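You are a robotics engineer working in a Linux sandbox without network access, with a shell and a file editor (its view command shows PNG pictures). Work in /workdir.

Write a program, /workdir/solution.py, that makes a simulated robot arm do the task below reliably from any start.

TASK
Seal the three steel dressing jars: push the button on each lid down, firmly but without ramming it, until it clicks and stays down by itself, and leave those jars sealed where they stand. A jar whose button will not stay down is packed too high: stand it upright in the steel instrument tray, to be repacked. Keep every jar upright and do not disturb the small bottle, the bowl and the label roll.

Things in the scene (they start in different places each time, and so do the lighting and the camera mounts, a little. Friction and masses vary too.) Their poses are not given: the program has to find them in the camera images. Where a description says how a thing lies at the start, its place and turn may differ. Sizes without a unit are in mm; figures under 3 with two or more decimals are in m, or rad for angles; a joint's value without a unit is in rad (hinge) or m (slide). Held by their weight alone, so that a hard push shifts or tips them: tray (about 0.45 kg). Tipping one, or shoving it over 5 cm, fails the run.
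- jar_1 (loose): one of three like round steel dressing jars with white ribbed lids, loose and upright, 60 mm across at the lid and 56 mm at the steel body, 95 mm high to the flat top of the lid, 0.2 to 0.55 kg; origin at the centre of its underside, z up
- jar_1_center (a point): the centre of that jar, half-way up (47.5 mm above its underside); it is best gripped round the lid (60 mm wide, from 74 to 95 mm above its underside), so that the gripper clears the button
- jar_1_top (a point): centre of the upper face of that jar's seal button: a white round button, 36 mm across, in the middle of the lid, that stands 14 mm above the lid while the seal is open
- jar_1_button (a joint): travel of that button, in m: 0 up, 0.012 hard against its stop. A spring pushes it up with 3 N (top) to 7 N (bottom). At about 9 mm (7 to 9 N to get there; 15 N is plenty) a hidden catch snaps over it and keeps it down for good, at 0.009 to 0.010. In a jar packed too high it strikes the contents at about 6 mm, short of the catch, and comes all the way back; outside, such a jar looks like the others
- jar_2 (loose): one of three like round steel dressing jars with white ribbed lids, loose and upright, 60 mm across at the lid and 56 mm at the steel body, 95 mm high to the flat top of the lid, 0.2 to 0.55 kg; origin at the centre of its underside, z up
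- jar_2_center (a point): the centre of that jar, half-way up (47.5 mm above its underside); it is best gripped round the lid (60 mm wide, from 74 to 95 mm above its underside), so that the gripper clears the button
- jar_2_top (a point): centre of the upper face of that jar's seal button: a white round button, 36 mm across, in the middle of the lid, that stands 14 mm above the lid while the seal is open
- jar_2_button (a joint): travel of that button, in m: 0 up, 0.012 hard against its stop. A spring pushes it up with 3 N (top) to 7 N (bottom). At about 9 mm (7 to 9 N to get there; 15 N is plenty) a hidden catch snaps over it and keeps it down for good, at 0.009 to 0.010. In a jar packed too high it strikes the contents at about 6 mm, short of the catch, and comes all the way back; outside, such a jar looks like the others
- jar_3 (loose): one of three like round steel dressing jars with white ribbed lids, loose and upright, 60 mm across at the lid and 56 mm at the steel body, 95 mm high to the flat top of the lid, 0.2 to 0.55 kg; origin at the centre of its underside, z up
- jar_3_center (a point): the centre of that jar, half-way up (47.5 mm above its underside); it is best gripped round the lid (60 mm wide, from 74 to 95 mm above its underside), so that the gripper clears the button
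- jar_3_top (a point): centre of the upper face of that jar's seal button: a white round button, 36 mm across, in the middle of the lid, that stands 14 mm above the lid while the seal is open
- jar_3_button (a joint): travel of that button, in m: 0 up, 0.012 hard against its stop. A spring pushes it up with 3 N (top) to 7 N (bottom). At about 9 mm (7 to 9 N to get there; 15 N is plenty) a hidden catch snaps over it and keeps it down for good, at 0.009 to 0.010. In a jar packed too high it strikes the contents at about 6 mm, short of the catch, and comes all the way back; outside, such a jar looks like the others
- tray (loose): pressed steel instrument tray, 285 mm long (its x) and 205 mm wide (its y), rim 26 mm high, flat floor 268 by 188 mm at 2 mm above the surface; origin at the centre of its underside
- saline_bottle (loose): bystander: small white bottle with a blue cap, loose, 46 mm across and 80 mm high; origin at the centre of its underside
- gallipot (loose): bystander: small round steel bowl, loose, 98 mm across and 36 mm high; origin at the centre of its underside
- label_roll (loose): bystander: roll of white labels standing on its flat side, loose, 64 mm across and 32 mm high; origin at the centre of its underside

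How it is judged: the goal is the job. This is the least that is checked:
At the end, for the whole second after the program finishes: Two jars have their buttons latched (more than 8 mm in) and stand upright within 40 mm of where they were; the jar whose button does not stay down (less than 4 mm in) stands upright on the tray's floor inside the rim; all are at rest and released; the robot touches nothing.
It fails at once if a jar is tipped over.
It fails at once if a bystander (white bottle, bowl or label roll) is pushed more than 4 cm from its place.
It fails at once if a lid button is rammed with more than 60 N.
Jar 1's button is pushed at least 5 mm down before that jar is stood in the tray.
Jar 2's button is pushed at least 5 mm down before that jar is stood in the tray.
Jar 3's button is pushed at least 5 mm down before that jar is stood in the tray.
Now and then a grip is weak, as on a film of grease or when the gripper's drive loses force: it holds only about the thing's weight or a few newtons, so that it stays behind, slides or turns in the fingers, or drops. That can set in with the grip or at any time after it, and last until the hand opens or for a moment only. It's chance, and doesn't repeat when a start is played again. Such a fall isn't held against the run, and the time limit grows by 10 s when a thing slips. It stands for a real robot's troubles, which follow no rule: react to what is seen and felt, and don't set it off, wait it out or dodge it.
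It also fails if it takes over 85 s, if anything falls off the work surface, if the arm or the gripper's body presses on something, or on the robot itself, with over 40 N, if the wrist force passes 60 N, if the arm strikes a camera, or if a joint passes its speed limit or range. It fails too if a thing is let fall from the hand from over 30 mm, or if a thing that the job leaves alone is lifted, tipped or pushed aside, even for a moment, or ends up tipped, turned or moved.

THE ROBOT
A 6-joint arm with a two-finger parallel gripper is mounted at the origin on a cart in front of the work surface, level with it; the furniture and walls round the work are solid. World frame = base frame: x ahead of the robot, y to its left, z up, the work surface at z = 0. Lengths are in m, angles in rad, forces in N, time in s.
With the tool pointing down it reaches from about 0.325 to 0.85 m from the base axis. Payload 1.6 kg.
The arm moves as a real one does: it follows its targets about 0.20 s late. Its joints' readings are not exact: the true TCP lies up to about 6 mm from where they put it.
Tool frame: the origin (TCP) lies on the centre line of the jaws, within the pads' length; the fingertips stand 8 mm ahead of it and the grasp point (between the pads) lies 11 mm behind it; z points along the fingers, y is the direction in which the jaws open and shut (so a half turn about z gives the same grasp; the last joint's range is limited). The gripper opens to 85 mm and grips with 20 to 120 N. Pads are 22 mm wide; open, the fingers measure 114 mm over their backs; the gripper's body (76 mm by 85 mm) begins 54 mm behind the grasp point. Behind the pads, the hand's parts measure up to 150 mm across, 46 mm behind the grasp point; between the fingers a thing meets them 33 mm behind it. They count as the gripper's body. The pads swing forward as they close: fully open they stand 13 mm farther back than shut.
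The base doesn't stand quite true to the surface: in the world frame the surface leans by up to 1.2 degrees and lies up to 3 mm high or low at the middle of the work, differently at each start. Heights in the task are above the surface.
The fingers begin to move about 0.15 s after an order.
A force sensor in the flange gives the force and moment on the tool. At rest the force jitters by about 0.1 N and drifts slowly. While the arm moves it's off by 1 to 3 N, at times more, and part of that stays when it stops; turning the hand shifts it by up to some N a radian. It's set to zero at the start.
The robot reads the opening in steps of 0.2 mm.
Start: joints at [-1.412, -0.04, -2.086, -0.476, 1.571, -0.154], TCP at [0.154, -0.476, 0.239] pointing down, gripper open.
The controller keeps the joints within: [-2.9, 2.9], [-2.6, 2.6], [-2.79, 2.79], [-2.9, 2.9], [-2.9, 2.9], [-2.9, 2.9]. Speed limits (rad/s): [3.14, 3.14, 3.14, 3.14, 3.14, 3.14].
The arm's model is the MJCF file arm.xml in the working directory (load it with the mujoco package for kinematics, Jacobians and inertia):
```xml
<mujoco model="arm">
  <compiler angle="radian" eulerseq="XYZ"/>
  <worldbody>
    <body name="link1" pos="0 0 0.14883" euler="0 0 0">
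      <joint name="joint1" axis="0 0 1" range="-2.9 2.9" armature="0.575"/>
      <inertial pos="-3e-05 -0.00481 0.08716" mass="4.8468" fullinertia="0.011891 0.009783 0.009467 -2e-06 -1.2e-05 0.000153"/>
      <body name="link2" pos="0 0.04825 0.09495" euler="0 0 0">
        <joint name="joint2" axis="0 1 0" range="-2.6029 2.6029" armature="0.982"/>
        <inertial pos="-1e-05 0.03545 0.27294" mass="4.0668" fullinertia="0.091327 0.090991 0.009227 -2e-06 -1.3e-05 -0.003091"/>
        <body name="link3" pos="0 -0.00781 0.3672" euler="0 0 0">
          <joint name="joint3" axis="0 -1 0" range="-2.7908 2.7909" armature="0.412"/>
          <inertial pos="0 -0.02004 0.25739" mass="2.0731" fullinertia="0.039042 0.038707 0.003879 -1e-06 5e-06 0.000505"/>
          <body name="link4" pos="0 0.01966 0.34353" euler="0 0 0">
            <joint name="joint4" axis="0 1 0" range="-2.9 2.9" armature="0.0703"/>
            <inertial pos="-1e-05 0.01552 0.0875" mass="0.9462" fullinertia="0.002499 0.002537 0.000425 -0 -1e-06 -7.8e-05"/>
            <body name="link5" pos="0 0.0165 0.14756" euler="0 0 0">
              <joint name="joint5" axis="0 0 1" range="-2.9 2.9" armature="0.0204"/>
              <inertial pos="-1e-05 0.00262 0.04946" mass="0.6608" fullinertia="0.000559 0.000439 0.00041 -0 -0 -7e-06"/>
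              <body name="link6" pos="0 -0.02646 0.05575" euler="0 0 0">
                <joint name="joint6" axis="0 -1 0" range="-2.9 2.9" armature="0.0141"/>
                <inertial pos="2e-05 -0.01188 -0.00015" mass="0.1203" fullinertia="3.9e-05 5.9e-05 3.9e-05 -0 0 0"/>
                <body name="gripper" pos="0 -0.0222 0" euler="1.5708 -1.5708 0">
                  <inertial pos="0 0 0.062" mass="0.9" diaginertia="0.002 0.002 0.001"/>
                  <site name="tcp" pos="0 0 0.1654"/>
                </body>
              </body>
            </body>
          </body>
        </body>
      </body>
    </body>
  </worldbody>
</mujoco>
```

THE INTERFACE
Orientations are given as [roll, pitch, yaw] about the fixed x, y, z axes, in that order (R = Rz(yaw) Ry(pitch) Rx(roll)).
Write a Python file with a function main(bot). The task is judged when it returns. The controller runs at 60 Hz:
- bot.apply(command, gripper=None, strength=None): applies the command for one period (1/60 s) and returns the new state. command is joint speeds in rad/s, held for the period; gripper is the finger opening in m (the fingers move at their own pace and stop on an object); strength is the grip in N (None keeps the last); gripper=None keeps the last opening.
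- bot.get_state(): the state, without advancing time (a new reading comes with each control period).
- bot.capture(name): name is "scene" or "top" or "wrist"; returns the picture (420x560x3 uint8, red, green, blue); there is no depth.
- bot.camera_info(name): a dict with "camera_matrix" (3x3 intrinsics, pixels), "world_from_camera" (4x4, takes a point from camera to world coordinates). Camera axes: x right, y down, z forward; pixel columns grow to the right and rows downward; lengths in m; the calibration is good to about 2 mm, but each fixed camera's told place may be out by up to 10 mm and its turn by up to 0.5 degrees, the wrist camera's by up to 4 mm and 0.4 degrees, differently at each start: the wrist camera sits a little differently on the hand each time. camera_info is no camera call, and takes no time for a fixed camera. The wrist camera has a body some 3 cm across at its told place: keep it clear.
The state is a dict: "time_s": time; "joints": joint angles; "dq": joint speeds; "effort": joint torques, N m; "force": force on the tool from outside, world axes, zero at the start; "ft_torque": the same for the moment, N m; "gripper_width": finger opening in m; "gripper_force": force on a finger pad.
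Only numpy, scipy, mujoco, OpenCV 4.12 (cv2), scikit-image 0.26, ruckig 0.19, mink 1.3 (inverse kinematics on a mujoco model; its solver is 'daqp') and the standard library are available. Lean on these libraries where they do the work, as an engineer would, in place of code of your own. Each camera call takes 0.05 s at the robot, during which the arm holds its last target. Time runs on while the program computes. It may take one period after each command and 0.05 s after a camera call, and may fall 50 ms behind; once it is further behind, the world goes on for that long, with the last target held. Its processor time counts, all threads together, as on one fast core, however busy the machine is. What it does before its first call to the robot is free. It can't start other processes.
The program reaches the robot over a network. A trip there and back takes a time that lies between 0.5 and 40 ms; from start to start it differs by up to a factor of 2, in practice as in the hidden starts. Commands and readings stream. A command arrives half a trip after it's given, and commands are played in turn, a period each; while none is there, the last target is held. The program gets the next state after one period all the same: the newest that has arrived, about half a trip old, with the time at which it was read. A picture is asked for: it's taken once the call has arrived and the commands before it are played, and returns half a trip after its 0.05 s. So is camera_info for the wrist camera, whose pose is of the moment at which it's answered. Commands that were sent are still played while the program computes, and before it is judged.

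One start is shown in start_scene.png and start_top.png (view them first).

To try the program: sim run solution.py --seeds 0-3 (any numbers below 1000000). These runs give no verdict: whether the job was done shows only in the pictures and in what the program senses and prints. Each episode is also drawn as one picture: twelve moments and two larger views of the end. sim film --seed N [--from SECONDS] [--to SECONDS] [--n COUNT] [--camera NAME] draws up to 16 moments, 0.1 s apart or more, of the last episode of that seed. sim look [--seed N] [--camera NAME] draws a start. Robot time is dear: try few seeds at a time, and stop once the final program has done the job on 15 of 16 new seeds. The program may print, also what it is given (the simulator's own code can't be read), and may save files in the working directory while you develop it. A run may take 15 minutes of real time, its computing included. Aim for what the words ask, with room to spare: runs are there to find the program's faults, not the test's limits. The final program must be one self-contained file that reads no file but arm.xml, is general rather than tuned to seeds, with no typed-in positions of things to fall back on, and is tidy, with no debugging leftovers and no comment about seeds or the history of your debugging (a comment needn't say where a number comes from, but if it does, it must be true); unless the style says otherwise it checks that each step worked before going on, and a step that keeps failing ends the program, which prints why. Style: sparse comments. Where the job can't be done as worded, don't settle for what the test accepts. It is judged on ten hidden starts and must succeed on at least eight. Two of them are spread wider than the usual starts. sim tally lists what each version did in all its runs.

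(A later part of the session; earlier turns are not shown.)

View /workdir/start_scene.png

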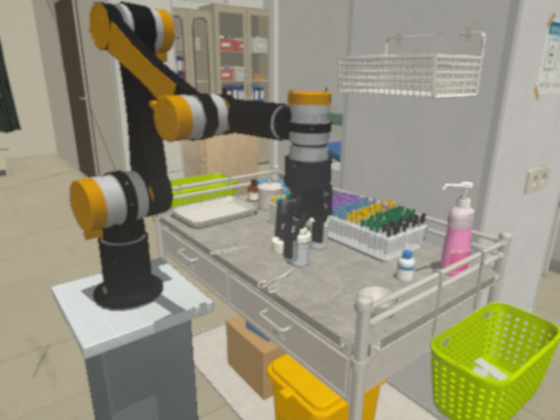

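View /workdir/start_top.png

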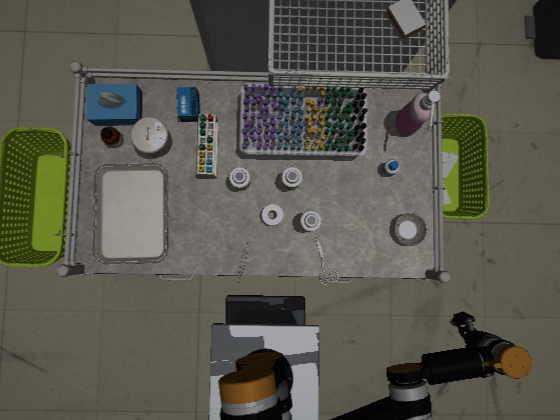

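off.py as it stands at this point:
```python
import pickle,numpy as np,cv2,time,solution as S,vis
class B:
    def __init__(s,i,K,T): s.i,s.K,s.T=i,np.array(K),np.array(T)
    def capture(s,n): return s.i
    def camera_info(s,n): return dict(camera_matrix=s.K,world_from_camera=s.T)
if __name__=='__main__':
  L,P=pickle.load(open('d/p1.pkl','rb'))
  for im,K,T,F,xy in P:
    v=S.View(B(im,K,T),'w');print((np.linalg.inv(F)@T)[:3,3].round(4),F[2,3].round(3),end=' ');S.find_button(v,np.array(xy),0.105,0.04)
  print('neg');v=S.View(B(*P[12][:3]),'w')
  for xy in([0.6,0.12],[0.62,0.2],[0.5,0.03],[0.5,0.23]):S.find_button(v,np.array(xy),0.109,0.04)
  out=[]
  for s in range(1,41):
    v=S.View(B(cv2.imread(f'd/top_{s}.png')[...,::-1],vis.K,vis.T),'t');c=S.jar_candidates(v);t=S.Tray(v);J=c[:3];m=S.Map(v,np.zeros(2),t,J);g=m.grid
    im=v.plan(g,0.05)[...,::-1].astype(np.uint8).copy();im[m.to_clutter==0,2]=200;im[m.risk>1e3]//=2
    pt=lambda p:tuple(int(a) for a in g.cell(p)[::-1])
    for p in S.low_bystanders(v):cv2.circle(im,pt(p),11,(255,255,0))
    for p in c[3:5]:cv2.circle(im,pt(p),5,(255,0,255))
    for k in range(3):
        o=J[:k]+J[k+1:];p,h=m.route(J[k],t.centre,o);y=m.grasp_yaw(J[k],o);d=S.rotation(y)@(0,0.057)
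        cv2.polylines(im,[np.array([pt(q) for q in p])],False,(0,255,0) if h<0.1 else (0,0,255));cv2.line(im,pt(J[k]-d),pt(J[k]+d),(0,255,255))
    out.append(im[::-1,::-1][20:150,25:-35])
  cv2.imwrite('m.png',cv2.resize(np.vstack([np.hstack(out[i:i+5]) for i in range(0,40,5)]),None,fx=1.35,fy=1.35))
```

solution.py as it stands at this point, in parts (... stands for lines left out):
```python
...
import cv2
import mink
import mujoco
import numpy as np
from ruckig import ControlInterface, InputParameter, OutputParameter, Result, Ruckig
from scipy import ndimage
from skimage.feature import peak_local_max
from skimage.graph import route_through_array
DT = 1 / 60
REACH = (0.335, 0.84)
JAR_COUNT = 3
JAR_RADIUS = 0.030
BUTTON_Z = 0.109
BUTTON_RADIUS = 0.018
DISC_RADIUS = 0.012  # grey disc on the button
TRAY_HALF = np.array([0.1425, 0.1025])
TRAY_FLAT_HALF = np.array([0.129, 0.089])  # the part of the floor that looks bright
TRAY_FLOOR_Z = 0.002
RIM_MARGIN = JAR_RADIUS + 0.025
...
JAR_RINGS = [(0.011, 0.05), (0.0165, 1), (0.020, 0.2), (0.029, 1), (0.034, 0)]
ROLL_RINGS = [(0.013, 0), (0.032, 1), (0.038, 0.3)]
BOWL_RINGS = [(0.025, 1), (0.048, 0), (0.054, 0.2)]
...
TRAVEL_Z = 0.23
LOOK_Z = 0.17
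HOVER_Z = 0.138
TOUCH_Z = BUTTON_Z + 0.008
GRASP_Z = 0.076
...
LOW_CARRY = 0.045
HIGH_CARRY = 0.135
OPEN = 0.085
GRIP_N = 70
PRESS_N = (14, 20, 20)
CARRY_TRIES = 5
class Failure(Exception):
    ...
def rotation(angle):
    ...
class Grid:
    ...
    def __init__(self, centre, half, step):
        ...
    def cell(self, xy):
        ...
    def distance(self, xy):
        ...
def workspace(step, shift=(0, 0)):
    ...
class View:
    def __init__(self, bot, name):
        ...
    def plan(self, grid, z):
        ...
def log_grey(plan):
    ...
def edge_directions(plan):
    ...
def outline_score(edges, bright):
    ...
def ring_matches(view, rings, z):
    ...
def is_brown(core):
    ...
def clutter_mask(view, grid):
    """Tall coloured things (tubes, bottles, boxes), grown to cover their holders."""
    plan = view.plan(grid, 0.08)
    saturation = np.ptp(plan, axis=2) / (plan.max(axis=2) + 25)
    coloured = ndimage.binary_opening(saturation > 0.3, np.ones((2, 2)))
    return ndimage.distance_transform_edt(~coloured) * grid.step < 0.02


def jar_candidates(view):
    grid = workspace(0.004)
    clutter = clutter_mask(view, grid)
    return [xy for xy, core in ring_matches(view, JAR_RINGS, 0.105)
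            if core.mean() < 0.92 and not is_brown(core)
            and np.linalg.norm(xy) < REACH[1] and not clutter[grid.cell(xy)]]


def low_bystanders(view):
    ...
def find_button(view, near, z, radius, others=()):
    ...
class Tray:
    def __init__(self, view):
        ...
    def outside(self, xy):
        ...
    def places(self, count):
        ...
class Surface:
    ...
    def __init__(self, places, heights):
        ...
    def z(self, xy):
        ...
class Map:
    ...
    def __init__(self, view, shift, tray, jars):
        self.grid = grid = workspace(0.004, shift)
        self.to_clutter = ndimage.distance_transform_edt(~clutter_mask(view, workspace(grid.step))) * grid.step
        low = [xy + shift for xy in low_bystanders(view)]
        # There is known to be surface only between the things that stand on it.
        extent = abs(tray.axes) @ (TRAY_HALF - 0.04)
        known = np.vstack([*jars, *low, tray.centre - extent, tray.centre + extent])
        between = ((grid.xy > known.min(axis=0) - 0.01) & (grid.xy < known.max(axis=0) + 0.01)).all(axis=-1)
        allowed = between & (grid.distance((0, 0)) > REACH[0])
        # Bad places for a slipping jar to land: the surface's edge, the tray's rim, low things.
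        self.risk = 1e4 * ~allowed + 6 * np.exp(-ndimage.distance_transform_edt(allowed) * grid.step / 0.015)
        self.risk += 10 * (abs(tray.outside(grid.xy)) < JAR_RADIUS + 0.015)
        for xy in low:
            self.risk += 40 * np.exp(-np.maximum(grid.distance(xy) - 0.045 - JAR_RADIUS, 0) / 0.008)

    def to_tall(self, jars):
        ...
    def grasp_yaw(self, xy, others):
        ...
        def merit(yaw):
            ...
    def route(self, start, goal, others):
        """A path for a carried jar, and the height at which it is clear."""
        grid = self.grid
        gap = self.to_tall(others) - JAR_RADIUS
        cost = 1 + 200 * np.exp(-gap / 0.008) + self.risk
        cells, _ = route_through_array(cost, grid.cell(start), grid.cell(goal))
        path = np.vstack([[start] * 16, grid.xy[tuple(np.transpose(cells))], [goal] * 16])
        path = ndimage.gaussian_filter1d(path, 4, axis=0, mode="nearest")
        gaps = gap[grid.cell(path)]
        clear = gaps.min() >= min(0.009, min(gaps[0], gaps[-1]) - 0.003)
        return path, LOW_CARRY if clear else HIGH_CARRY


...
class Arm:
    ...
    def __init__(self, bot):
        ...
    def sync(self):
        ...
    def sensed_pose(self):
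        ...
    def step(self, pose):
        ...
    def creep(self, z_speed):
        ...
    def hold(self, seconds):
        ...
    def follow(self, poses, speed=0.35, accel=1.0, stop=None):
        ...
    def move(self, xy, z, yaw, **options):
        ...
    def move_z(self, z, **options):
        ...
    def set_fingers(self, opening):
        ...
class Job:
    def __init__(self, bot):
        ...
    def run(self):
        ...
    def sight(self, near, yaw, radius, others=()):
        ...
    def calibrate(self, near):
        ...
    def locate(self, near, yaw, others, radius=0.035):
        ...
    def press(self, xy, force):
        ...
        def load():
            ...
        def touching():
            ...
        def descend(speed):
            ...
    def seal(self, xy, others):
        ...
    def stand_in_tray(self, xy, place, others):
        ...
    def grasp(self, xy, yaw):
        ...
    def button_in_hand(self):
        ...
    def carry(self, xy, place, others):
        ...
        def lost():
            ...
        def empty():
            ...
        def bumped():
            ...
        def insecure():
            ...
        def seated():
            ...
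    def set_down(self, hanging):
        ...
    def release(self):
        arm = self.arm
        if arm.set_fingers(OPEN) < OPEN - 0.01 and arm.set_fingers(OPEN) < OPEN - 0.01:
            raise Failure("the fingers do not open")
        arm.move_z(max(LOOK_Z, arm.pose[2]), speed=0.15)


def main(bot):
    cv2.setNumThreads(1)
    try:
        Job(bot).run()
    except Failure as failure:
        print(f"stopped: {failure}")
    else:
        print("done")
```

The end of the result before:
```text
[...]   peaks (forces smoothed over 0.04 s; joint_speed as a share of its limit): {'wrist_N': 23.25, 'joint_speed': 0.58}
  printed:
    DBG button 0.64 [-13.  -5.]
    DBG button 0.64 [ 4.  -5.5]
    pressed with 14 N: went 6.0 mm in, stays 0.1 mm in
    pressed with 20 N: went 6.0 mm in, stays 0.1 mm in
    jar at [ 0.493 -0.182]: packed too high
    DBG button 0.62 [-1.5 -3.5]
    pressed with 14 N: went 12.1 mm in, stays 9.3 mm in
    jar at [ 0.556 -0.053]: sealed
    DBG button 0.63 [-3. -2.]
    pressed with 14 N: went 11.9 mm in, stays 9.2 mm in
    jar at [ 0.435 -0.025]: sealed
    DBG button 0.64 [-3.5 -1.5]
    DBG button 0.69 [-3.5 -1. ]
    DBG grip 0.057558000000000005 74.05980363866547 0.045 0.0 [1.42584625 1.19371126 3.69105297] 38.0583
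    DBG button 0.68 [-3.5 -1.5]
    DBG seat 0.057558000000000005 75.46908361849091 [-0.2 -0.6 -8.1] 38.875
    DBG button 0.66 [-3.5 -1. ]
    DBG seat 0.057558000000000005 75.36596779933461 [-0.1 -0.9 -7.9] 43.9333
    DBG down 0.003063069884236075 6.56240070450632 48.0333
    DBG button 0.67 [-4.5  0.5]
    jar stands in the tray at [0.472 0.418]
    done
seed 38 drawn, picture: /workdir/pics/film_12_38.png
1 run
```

```bash
cd /workdir; sed -i '/print("DBG/d' solution.py; sed 's/^def main(bot)/def real_main(bot)/' solution.py > droptest.py; cat >> droptest.py <<'E'

def main(bot):
    step=Arm.step; st={'n':0}
    def faulty(self,pose):
        if st['n'] or (self.state['gripper_force']>50 and self.state['gripper_width']>0.05 and pose[1]>0.05): st['n']+=1
        keep=self.opening
        if 0<st['n']<12:self.opening=0.064
        step(self,pose);self.opening=keep
        if st['n']==1:print('injected',self.state['time_s'])
    Arm.step=faulty;real_main(bot)
E
sim run droptest.py --seeds 3-4
```

```text
seed 3: ran (50.48 s, 0.5 s of it while the program computed)
  peaks (forces smoothed over 0.04 s; joint_speed as a share of its limit): {'wrist_N': 22.95, 'joint_speed': 0.58}
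  printed:
    pressed with 14 N: went 12.1 mm in, stays 9.3 mm in
    jar at [ 0.484 -0.257]: sealed
    pressed with 14 N: went 6.4 mm in, stays 0.0 mm in
    pressed with 20 N: went 6.5 mm in, stays 0.0 mm in
    jar at [ 0.592 -0.195]: packed too high
    pressed with 14 N: went 11.9 mm in, stays 9.2 mm in
    jar at [0.491 0.031]: sealed
    injected 43.725
    the jar slipped in the fingers
    stopped: the jar to be repacked is not standing where it was left
seed 4: ran (58.49 s, 0.56 s of it while the program computed)
  peaks (forces smoothed over 0.04 s; joint_speed as a share of its limit): {'wrist_N': 24.35, 'joint_speed': 0.58}
  printed:
    pressed with 14 N: went 12.0 mm in, stays 9.0 mm in
    jar at [ 0.482 -0.121]: sealed
    pressed with 14 N: went 5.8 mm in, stays 0.0 mm in
    pressed with 20 N: went 5.6 mm in, stays 0.1 mm in
    jar at [0.466 0.021]: packed too high
    pressed with 14 N: went 11.9 mm in, stays 8.8 mm in
    jar at [0.477 0.165]: sealed
    injected 39.55
    the jar slipped in the fingers
    jar stands in the tray at [0.494 0.401]
    done
seed 3 drawn, picture: /workdir/pics/film_14_3.png
seed 4 drawn, picture: /workdir/pics/film_14_4.png
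2 run
```

```bash
cd /workdir; cp $(sim film --seed 3 --from 43.7 --to 45.2 --n 16 --camera wrist | grep -o '/workdir.*png') m.png
```

View /workdir/m.png

View /workdir/pics/film_14_3.png

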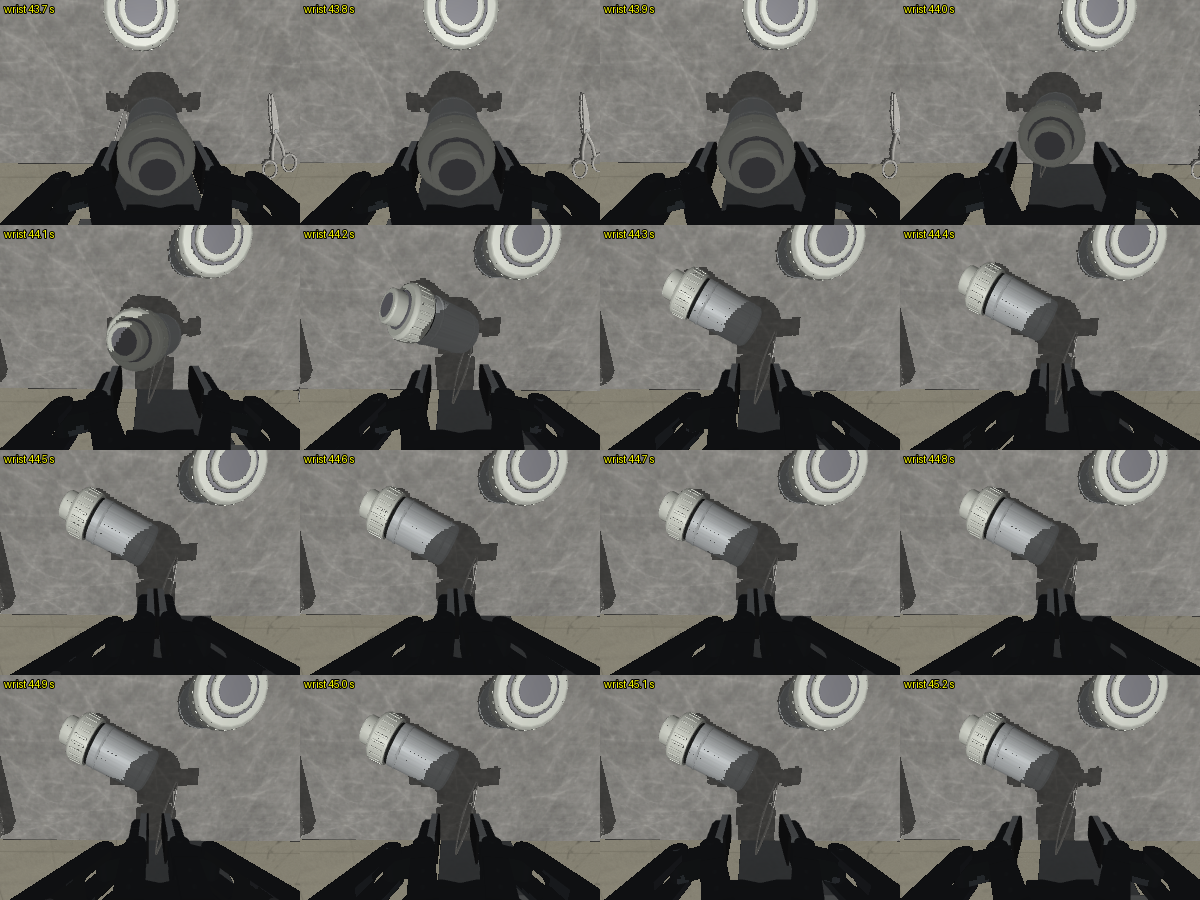

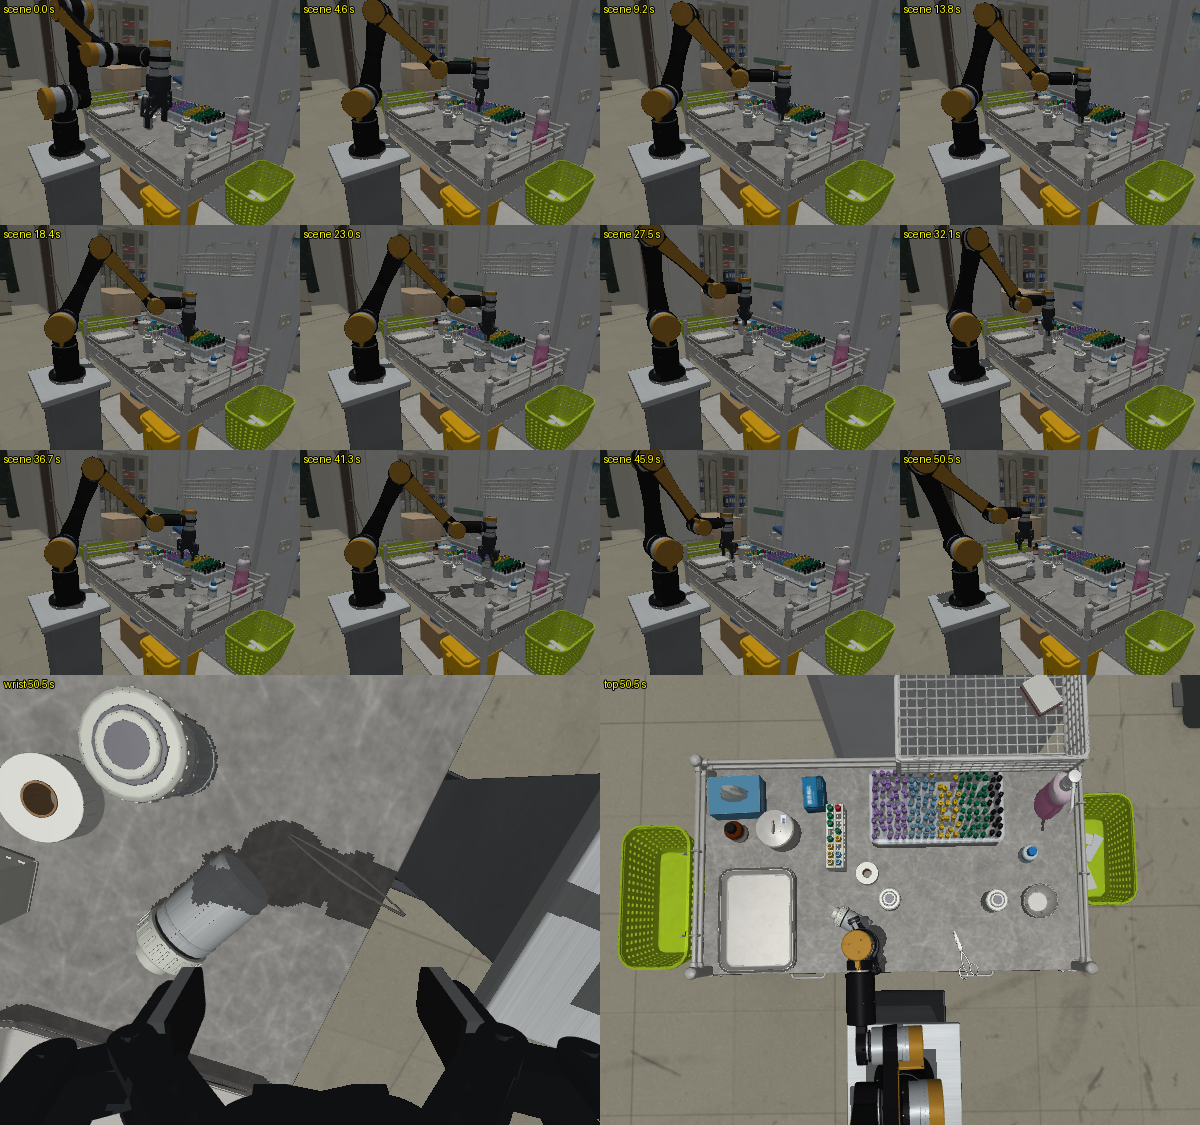

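```bash
cd /workdir; python - <<'E'
s=open('solution.py').read()
def r(a,b):
    global s
    assert a in s,a
    s=s.replace(a,b)
if 'instrument_mask' not in s:
  r('''def jar_candidates(view):''','''def instrument_mask(view, grid):
    """Thin things lying on the surface, such as scissors and forceps."""
    grey = log_grey(view.plan(grid, 0))
    return abs(grey - cv2.medianBlur(grey, 5)) > 0.14


def jar_candidates(view):''')
  r('''        for xy in low:
''','''        to_instrument = ndimage.distance_transform_edt(~instrument_mask(view, workspace(grid.step))) * grid.step
        self.risk += 10 * (to_instrument < JAR_RADIUS + 0.008)
        for xy in low:
''')
open('solution.py','w').write(s)
E
sed -i 's/;im\[m.risk>1e3\]/;im[S.instrument_mask(v,g)]=(255,0,0);im[m.risk>1e3]/' off.py; python off.py >/dev/null
```

View /workdir/m.png

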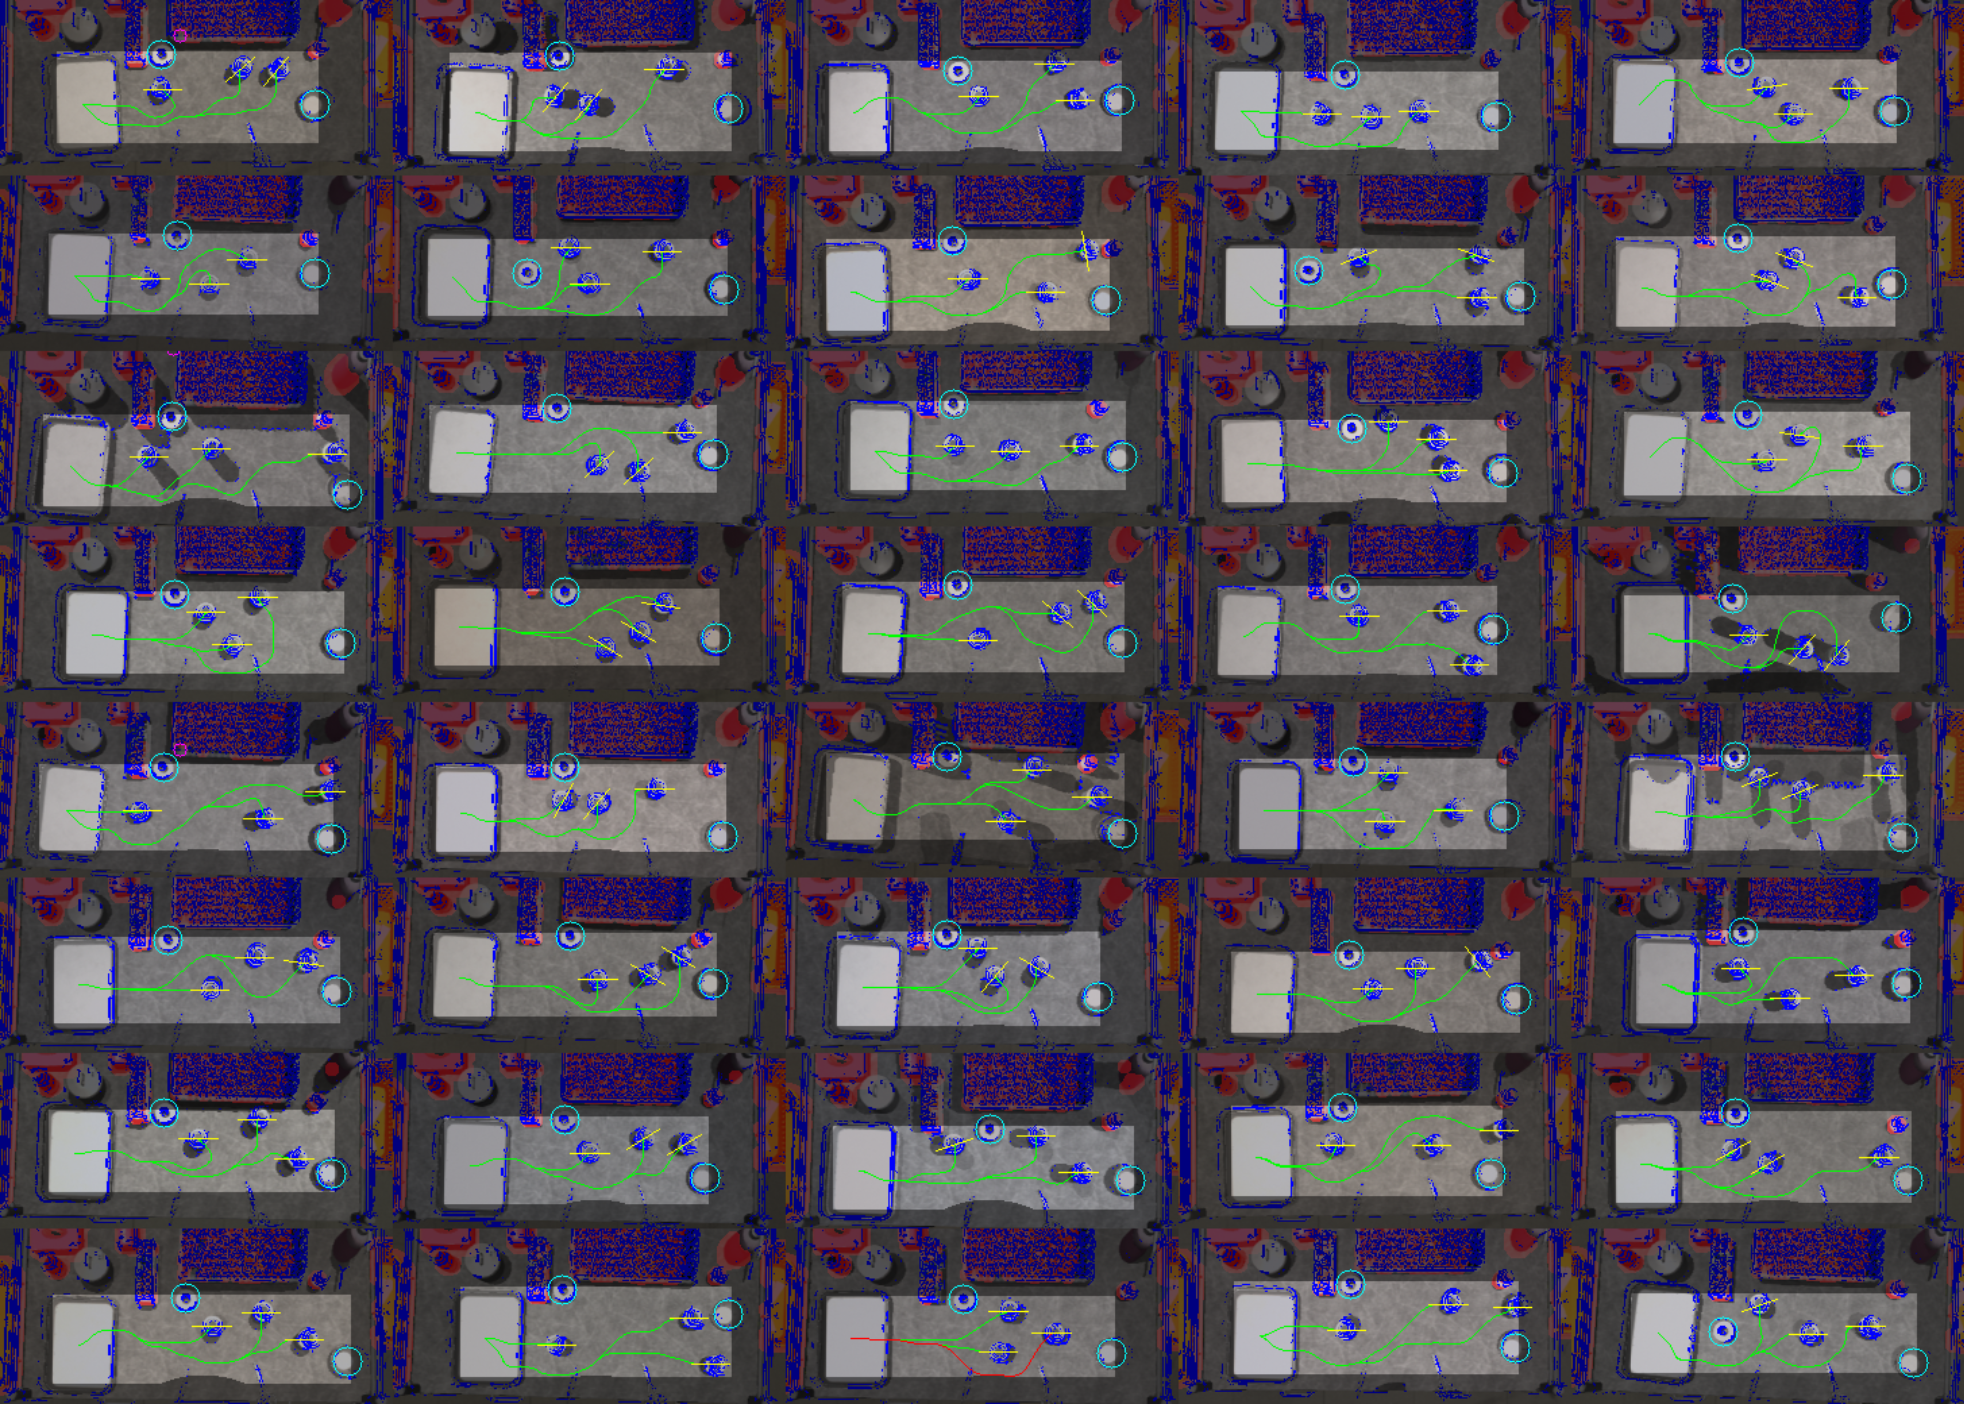

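```bash
cd /workdir; python - <<'E'
s=open('solution.py').read()
def r(a,b):
    global s
    assert a in s,a
    s=s.replace(a,b)
r('''        to_instrument = ndimage.distance_transform_edt(~instrument_mask(view, workspace(grid.step))) * grid.step
        self.risk += 10 * (to_instrument < JAR_RADIUS + 0.008)
''','''        instruments = instrument_mask(view, workspace(grid.step)) & (tray.outside(grid.xy) > 0.02)
        for xy in jars:
            instruments &= grid.distance(xy) > 2 * JAR_RADIUS
        self.risk += 10 * (ndimage.distance_transform_edt(~instruments) * grid.step < JAR_RADIUS + 0.008)
''')
r("cost = 1 + 200 * np.exp(-gap / 0.008) + self.risk","cost = 1 + 200 * np.exp(-gap / 0.008) + 500 * (gap < 0.014) + self.risk")
open('solution.py','w').write(s)
E
sed -i 's/;y=m.grasp_yaw/;print("H",h);y=m.grasp_yaw/' off.py; python off.py | grep '^H' | sort | uniq -c; sim run solution.py --seeds 100-107
```

```text
    119 H 0.045
      1 H 0.135
seed 100: ran (52.13 s, 0.43 s of it while the program computed)
  peaks (forces smoothed over 0.04 s; joint_speed as a share of its limit): {'wrist_N': 24.29, 'joint_speed': 0.57}
  printed:
    pressed with 14 N: went 12.2 mm in, stays 8.9 mm in
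    jar at [ 0.563 -0.121]: sealed
    pressed with 14 N: went 5.8 mm in, stays 0.0 mm in
    pressed with 20 N: went 6.6 mm in, stays 0.0 mm in
    jar at [ 0.447 -0.064]: packed too high
    pressed with 14 N: went 12.1 mm in, stays 8.7 mm in
    jar at [0.46  0.174]: sealed
    jar stands in the tray at [0.486 0.421]
    done
seed 101: ran (59.94 s, 0.54 s of it while the program computed)
  peaks (forces smoothed over 0.04 s; joint_speed as a share of its limit): {'wrist_N': 23.53, 'joint_speed': 0.57}
  printed:
    pressed with 14 N: went 12.0 mm in, stays 9.3 mm in
    jar at [ 0.473 -0.377]: sealed
    pressed with 14 N: went 5.9 mm in, stays 0.0 mm in
    pressed with 20 N: went 5.9 mm in, stays 0.0 mm in
    jar at [ 0.539 -0.088]: packed too high
    pressed with 14 N: went 11.9 mm in, stays 9.2 mm in
    jar at [0.401 0.134]: sealed
    the jar slipped in the fingers
    jar stands in the tray at [0.457 0.347]
    done
seed 102: ran (53.28 s, 0.44 s of it while the program computed)
  peaks (forces smoothed over 0.04 s; joint_speed as a share of its limit): {'wrist_N': 21.99, 'joint_speed': 0.57}
  printed:
    pressed with 14 N: went 12.2 mm in, stays 9.3 mm in
    jar at [ 0.549 -0.352]: sealed
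    pressed with 14 N: went 6.2 mm in, stays 0.0 mm in
    pressed with 20 N: went 6.3 mm in, stays 0.3 mm in
    jar at [ 0.572 -0.191]: packed too high
    pressed with 14 N: went 12.0 mm in, stays 9.2 mm in
    jar at [ 0.418 -0.019]: sealed
    jar stands in the tray at [0.447 0.345]
    done
seed 103: ran (54.18 s, 0.48 s of it while the program computed)
  peaks (forces smoothed over 0.04 s; joint_speed as a share of its limit): {'wrist_N': 21.9, 'joint_speed': 0.58}
  printed:
    pressed with 14 N: went 6.1 mm in, stays 0.2 mm in
    pressed with 20 N: went 6.1 mm in, stays 0.2 mm in
    jar at [ 0.574 -0.136]: packed too high
    pressed with 14 N: went 12.0 mm in, stays 9.3 mm in
    jar at [ 0.482 -0.104]: sealed
    pressed with 14 N: went 12.0 mm in, stays 9.3 mm in
    jar at [0.5   0.035]: sealed
    jar stands in the tray at [0.472 0.35 ]
    done
seed 104: ran (51.18 s, 0.47 s of it while the program computed)
  peaks (forces smoothed over 0.04 s; joint_speed as a share of its limit): {'wrist_N': 22.51, 'joint_speed': 0.57}
  printed:
    pressed with 14 N: went 12.1 mm in, stays 9.1 mm in
    jar at [ 0.417 -0.229]: sealed
    pressed with 14 N: went 6.0 mm in, stays 0.0 mm in
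    pressed with 20 N: went 6.3 mm in, stays 0.0 mm in
    jar at [ 0.469 -0.048]: packed too high
    pressed with 14 N: went 12.1 mm in, stays 9.1 mm in
    jar at [0.572 0.064]: sealed
    jar stands in the tray at [0.483 0.406]
    done
seed 105: ran (50.05 s, 0.5 s of it while the program computed)
  peaks (forces smoothed over 0.04 s; joint_speed as a share of its limit): {'wrist_N': 21.65, 'joint_speed': 0.57}
  printed:
    pressed with 14 N: went 12.1 mm in, stays 9.3 mm in
    jar at [ 0.477 -0.344]: sealed
    pressed with 14 N: went 12.1 mm in, stays 9.2 mm in
    jar at [ 0.436 -0.06 ]: sealed
    pressed with 14 N: went 6.2 mm in, stays 0.0 mm in
    pressed with 20 N: went 6.3 mm in, stays 0.1 mm in
    jar at [0.571 0.005]: packed too high
    jar stands in the tray at [0.449 0.391]
    done
seed 106: ran (52.7 s, 0.51 s of it while the program computed)
  peaks (forces smoothed over 0.04 s; joint_speed as a share of its limit): {'wrist_N': 23.42, 'joint_speed': 0.57}
  printed:
    pressed with 14 N: went 11.9 mm in, stays 9.0 mm in
    jar at [ 0.499 -0.233]: sealed
    pressed with 14 N: went 5.8 mm in, stays 0.0 mm in
    pressed with 20 N: went 5.6 mm in, stays 0.2 mm in
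    jar at [ 0.574 -0.057]: packed too high
    pressed with 14 N: went 12.0 mm in, stays 9.0 mm in
    jar at [0.565 0.096]: sealed
    jar stands in the tray at [0.493 0.397]
    done
seed 107: ran (50.69 s, 0.5 s of it while the program computed)
  peaks (forces smoothed over 0.04 s; joint_speed as a share of its limit): {'wrist_N': 23.26, 'joint_speed': 0.57}
  printed:
    pressed with 14 N: went 11.9 mm in, stays 9.1 mm in
    jar at [ 0.358 -0.271]: sealed
    pressed with 14 N: went 6.4 mm in, stays 0.0 mm in
    pressed with 20 N: went 6.7 mm in, stays 0.0 mm in
    jar at [ 0.451 -0.093]: packed too high
    pressed with 14 N: went 12.0 mm in, stays 9.0 mm in
    jar at [0.412 0.119]: sealed
    jar stands in the tray at [0.461 0.375]
    done
seed 100 drawn, picture: /workdir/pics/film_22_100.png
seed 101 drawn, picture: /workdir/pics/film_22_101.png
seed 102 drawn, picture: /workdir/pics/film_22_102.png
seed 103 drawn, picture: /workdir/pics/film_22_103.png
seed 104 drawn, picture: /workdir/pics/film_22_104.png
seed 105 drawn, picture: /workdir/pics/film_22_105.png
seed 106 drawn, picture: /workdir/pics/film_22_106.png
seed 107 drawn, picture: /workdir/pics/film_22_107.png
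8 run
```

```bash
cd /workdir; sim tally; ls -t pics | head -24; ls -l --time-style=full-iso solution.py pics/film_22_100.png; grep -c DBG solution.py
```

```text
version 1, p0.py: 1 runs, on seeds 1; peak wrist force 0 N, highest fall 0 mm, largest shift of a thing to be left alone 0 mm
version 2, p1.py: 1 runs, on seeds 1; peak wrist force 16 N, highest fall 0 mm, largest shift of a thing to be left alone 1 mm
version 3, solution.py: 4 runs, on seeds 0-3; peak wrist force 23 N, highest fall 0 mm, largest shift of a thing to be left alone 629 mm
version 4, solution.py: 6 runs, on seeds 8,11,20,23,32,38; peak wrist force 26 N, highest fall 1 mm, largest shift of a thing to be left alone 604 mm
version 5, droptest.py: 2 runs, on seeds 3-4; peak wrist force 24 N, highest fall 32 mm, largest shift of a thing to be left alone 390 mm
version 6, solution.py as it stands: 8 runs, on seeds 100-107; peak wrist force 24 N, highest fall 0 mm, largest shift of a thing to be left alone 554 mm
film_22_107.png
film_22_106.png
film_22_105.png
film_22_104.png
film_22_103.png
film_22_102.png
film_22_101.png
film_22_100.png
part_0_3.png
film_14_4.png
film_14_3.png
film_12_38.png
film_11_32.png
film_10_23.png
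film_9_20.png
film_8_11.png
film_7_8.png
film_6_3.png
film_6_2.png
film_6_1.png
film_6_0.png
film_2_1.png
look_48.png
look_47.png
-rw-r--r-- 1 agent agent 966281 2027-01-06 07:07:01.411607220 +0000 pics/film_22_100.png
-rw-r--r-- 1 agent agent  23799 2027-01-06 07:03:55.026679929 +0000 solution.py
0
```

```bash
cd /workdir; sim run solution.py --seeds 108-115; sim tally | tail -1
for s in $(seq 100 115); do cp $(sim look --seed $s --camera top | awk '{print $2}') d/top_$s.png; done
python - <<'E'
import cv2,glob,numpy as np
o=[]
for s in range(100,116):
    f=cv2.imread(sorted(glob.glob(f'pics/film_*_{s}.png'))[-1]);e=cv2.resize(f[675:,600:],(560,420),interpolation=cv2.INTER_AREA)
    a=cv2.imread(f'd/top_{s}.png');p=np.vstack([a[130:285,70:450],e[130:285,70:450],np.zeros((6,380,3),np.uint8)]);cv2.putText(p,str(s),(2,12),0,.45,(0,255,255));o.append(p)
cv2.imwrite('m.png',cv2.resize(np.vstack([np.hstack(o[i:i+4]) for i in range(0,16,4)]),None,fx=1.3,fy=1.3))
E
```

View /workdir/m.png

```text
seed 108: ran (51.36 s, 0.48 s of it while the program computed)
  peaks (forces smoothed over 0.04 s; joint_speed as a share of its limit): {'wrist_N': 21.85, 'joint_speed': 0.57}
  printed:
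    pressed with 14 N: went 12.1 mm in, stays 9.3 mm in
    jar at [ 0.376 -0.278]: sealed
    pressed with 14 N: went 6.1 mm in, stays 0.0 mm in
    pressed with 20 N: went 6.1 mm in, stays 0.1 mm in
    jar at [ 0.579 -0.179]: packed too high
    pressed with 14 N: went 12.0 mm in, stays 9.2 mm in
    jar at [ 0.485 -0.058]: sealed
    jar stands in the tray at [0.48  0.356]
    done
seed 109: ran (50.63 s, 0.5 s of it while the program computed)
  peaks (forces smoothed over 0.04 s; joint_speed as a share of its limit): {'wrist_N': 23.24, 'joint_speed': 0.57}
  printed:
    pressed with 14 N: went 12.0 mm in, stays 9.2 mm in
    jar at [ 0.56  -0.272]: sealed
    pressed with 14 N: went 6.0 mm in, stays 0.1 mm in
    pressed with 20 N: went 6.0 mm in, stays 0.0 mm in
    jar at [ 0.453 -0.143]: packed too high
    pressed with 14 N: went 12.0 mm in, stays 9.3 mm in
    jar at [ 0.509 -0.007]: sealed
    jar stands in the tray at [0.455 0.39 ]
    done
seed 110: ran (52.79 s, 0.38 s of it while the program computed)
  peaks (forces smoothed over 0.04 s; joint_speed as a share of its limit): {'wrist_N': 22.14, 'joint_speed': 0.57}
  printed:
    pressed with 14 N: went 6.1 mm in, stays 0.1 mm in
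    pressed with 20 N: went 6.2 mm in, stays 0.0 mm in
    jar at [ 0.551 -0.192]: packed too high
    pressed with 14 N: went 12.0 mm in, stays 9.3 mm in
    jar at [ 0.57  -0.051]: sealed
    pressed with 14 N: went 12.0 mm in, stays 9.3 mm in
    jar at [0.435 0.125]: sealed
    jar stands in the tray at [0.479 0.368]
    done
seed 111: ran (52.76 s, 0.47 s of it while the program computed)
  peaks (forces smoothed over 0.04 s; joint_speed as a share of its limit): {'wrist_N': 21.84, 'joint_speed': 0.57}
  printed:
    pressed with 14 N: went 6.0 mm in, stays 0.0 mm in
    pressed with 20 N: went 6.2 mm in, stays 0.0 mm in
    jar at [ 0.486 -0.328]: packed too high
    pressed with 14 N: went 12.0 mm in, stays 9.3 mm in
    jar at [ 0.434 -0.197]: sealed
    pressed with 14 N: went 12.1 mm in, stays 9.3 mm in
    jar at [ 0.578 -0.04 ]: sealed
    jar stands in the tray at [0.48  0.365]
    done
seed 112: ran (51.45 s, 0.43 s of it while the program computed)
  peaks (forces smoothed over 0.04 s; joint_speed as a share of its limit): {'wrist_N': 22.68, 'joint_speed': 0.57}
  printed:
    pressed with 14 N: went 12.0 mm in, stays 9.3 mm in
    jar at [ 0.568 -0.267]: sealed
    pressed with 14 N: went 6.1 mm in, stays 0.0 mm in
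    pressed with 20 N: went 6.1 mm in, stays 0.1 mm in
    jar at [ 0.53 -0.06]: packed too high
    pressed with 14 N: went 11.9 mm in, stays 9.2 mm in
    jar at [ 0.454 -0.015]: sealed
    jar stands in the tray at [0.45 0.37]
    done
seed 113: ran (51.68 s, 0.46 s of it while the program computed)
  peaks (forces smoothed over 0.04 s; joint_speed as a share of its limit): {'wrist_N': 23.27, 'joint_speed': 0.58}
  printed:
    pressed with 14 N: went 11.6 mm in, stays 9.2 mm in
    jar at [ 0.441 -0.2  ]: sealed
    pressed with 14 N: went 5.6 mm in, stays 0.1 mm in
    pressed with 20 N: went 5.4 mm in, stays 0.1 mm in
    jar at [ 0.541 -0.178]: packed too high
    pressed with 14 N: went 11.9 mm in, stays 9.0 mm in
    jar at [0.497 0.111]: sealed
    jar stands in the tray at [0.452 0.352]
    done
seed 114: ran (52.14 s, 0.5 s of it while the program computed)
  peaks (forces smoothed over 0.04 s; joint_speed as a share of its limit): {'wrist_N': 23.18, 'joint_speed': 0.57}
  printed:
    pressed with 14 N: went 12.0 mm in, stays 9.3 mm in
    jar at [ 0.552 -0.271]: sealed
    pressed with 14 N: went 6.0 mm in, stays 0.0 mm in
    pressed with 20 N: went 6.0 mm in, stays 0.0 mm in
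    jar at [ 0.523 -0.121]: packed too high
    pressed with 14 N: went 12.1 mm in, stays 9.4 mm in
    jar at [0.468 0.119]: sealed
    jar stands in the tray at [0.448 0.363]
    done
seed 115: ran (53.0 s, 0.49 s of it while the program computed)
  peaks (forces smoothed over 0.04 s; joint_speed as a share of its limit): {'wrist_N': 21.25, 'joint_speed': 0.57}
  printed:
    pressed with 14 N: went 12.0 mm in, stays 9.3 mm in
    jar at [ 0.403 -0.289]: sealed
    pressed with 14 N: went 6.1 mm in, stays 0.0 mm in
    pressed with 20 N: went 6.2 mm in, stays 0.3 mm in
    jar at [ 0.573 -0.245]: packed too high
    pressed with 14 N: went 12.0 mm in, stays 9.2 mm in
    jar at [ 0.492 -0.041]: sealed
    jar stands in the tray at [0.462 0.388]
    done
seed 108 drawn, picture: /workdir/pics/film_30_108.png
seed 109 drawn, picture: /workdir/pics/film_30_109.png
seed 110 drawn, picture: /workdir/pics/film_30_110.png
seed 111 drawn, picture: /workdir/pics/film_30_111.png
seed 112 drawn, picture: /workdir/pics/film_30_112.png
seed 113 drawn, picture: /workdir/pics/film_30_113.png
seed 114 drawn, picture: /workdir/pics/film_30_114.png
seed 115 drawn, picture: /workdir/pics/film_30_115.png
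8 run
version 6, solution.py as it stands: 16 runs, on seeds 100-115; peak wrist force 24 N, highest fall 0 mm, largest shift of a thing to be left alone 698 mm
```

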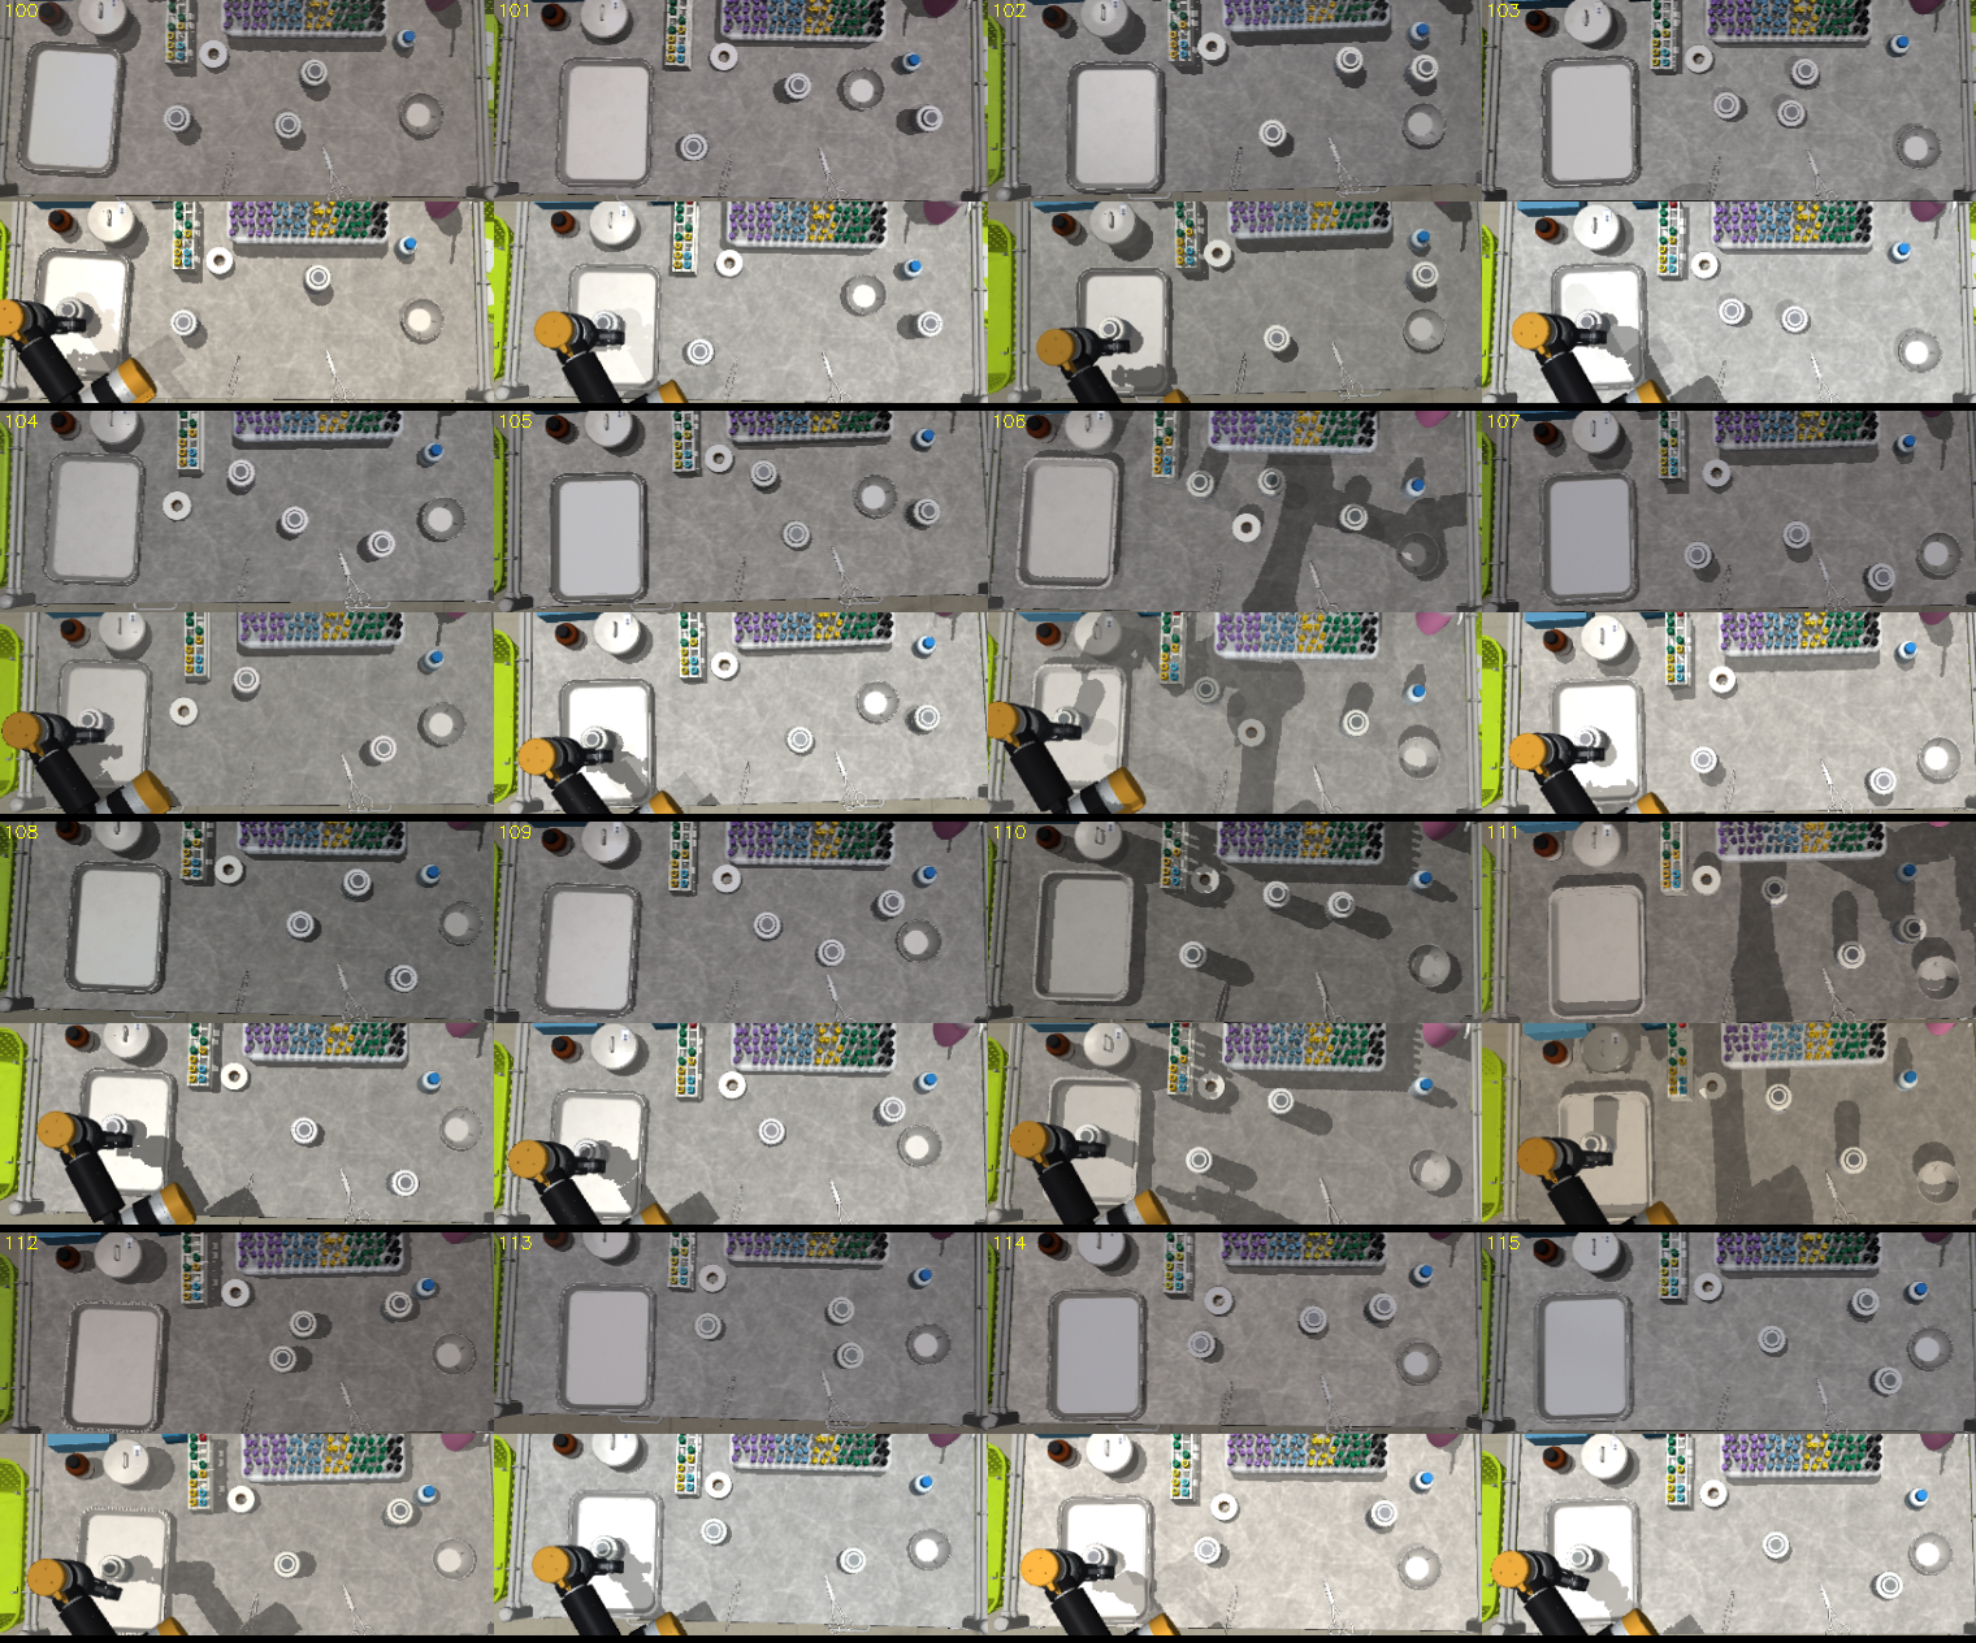

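```bash
cd /workdir; rm -rf p0.py p1.py plot.py vis.py v2.py off.py droptest.py m.png d __pycache__; grep -n "#\|print(\|open(" solution.py; sim tally | tail -1; ls
```

```text
18:DISC_RADIUS = 0.012  # grey disc on the button
20:TRAY_FLAT_HALF = np.array([0.129, 0.089])  # the part of the floor that looks bright
24:# Looks from above, as rings of (outer radius, brightness).
29:# Heights of the TCP above the surface.
36:# Heights of a carried jar: over the tray's rim, or over other jars too.
55:# ---------------------------------------------------------------- vision
194:# ---------------------------------------------------------------- planning
202:        # The ridge term keeps the slope sane when the jars stand in a row.
217:        # There is known to be surface only between the things that stand on it.
222:        # Bad places for a slipping jar to land: the surface's edge, the tray's rim, low things.
256:# ---------------------------------------------------------------- motion
338:# ---------------------------------------------------------------- the job
346:        self.camera_error = None  # of the wrist camera, turning with the hand
361:            print(f"jar at {xy.round(3)}: {'sealed' if sealed else 'packed too high'}")
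378:            print(f"jar stands in the tray at {jars[k].round(3)}")
449:            print(f"pressed with {force} N: went {travel * 1000:.1f} mm in, stays {stays * 1000:.1f} mm in")
474:                    print("no good grip on the jar")
538:            print("the jar slipped in the fingers")
542:                # No place to put it down, and it may hang lower now.
571:        print(f"stopped: {failure}")
573:        print("done")
version 6, solution.py as it stands: 16 runs, on seeds 100-115; peak wrist force 24 N, highest fall 0 mm, largest shift of a thing to be left alone 698 mm
arm.xml
pics
solution.py
start_scene.png
start_top.png
```

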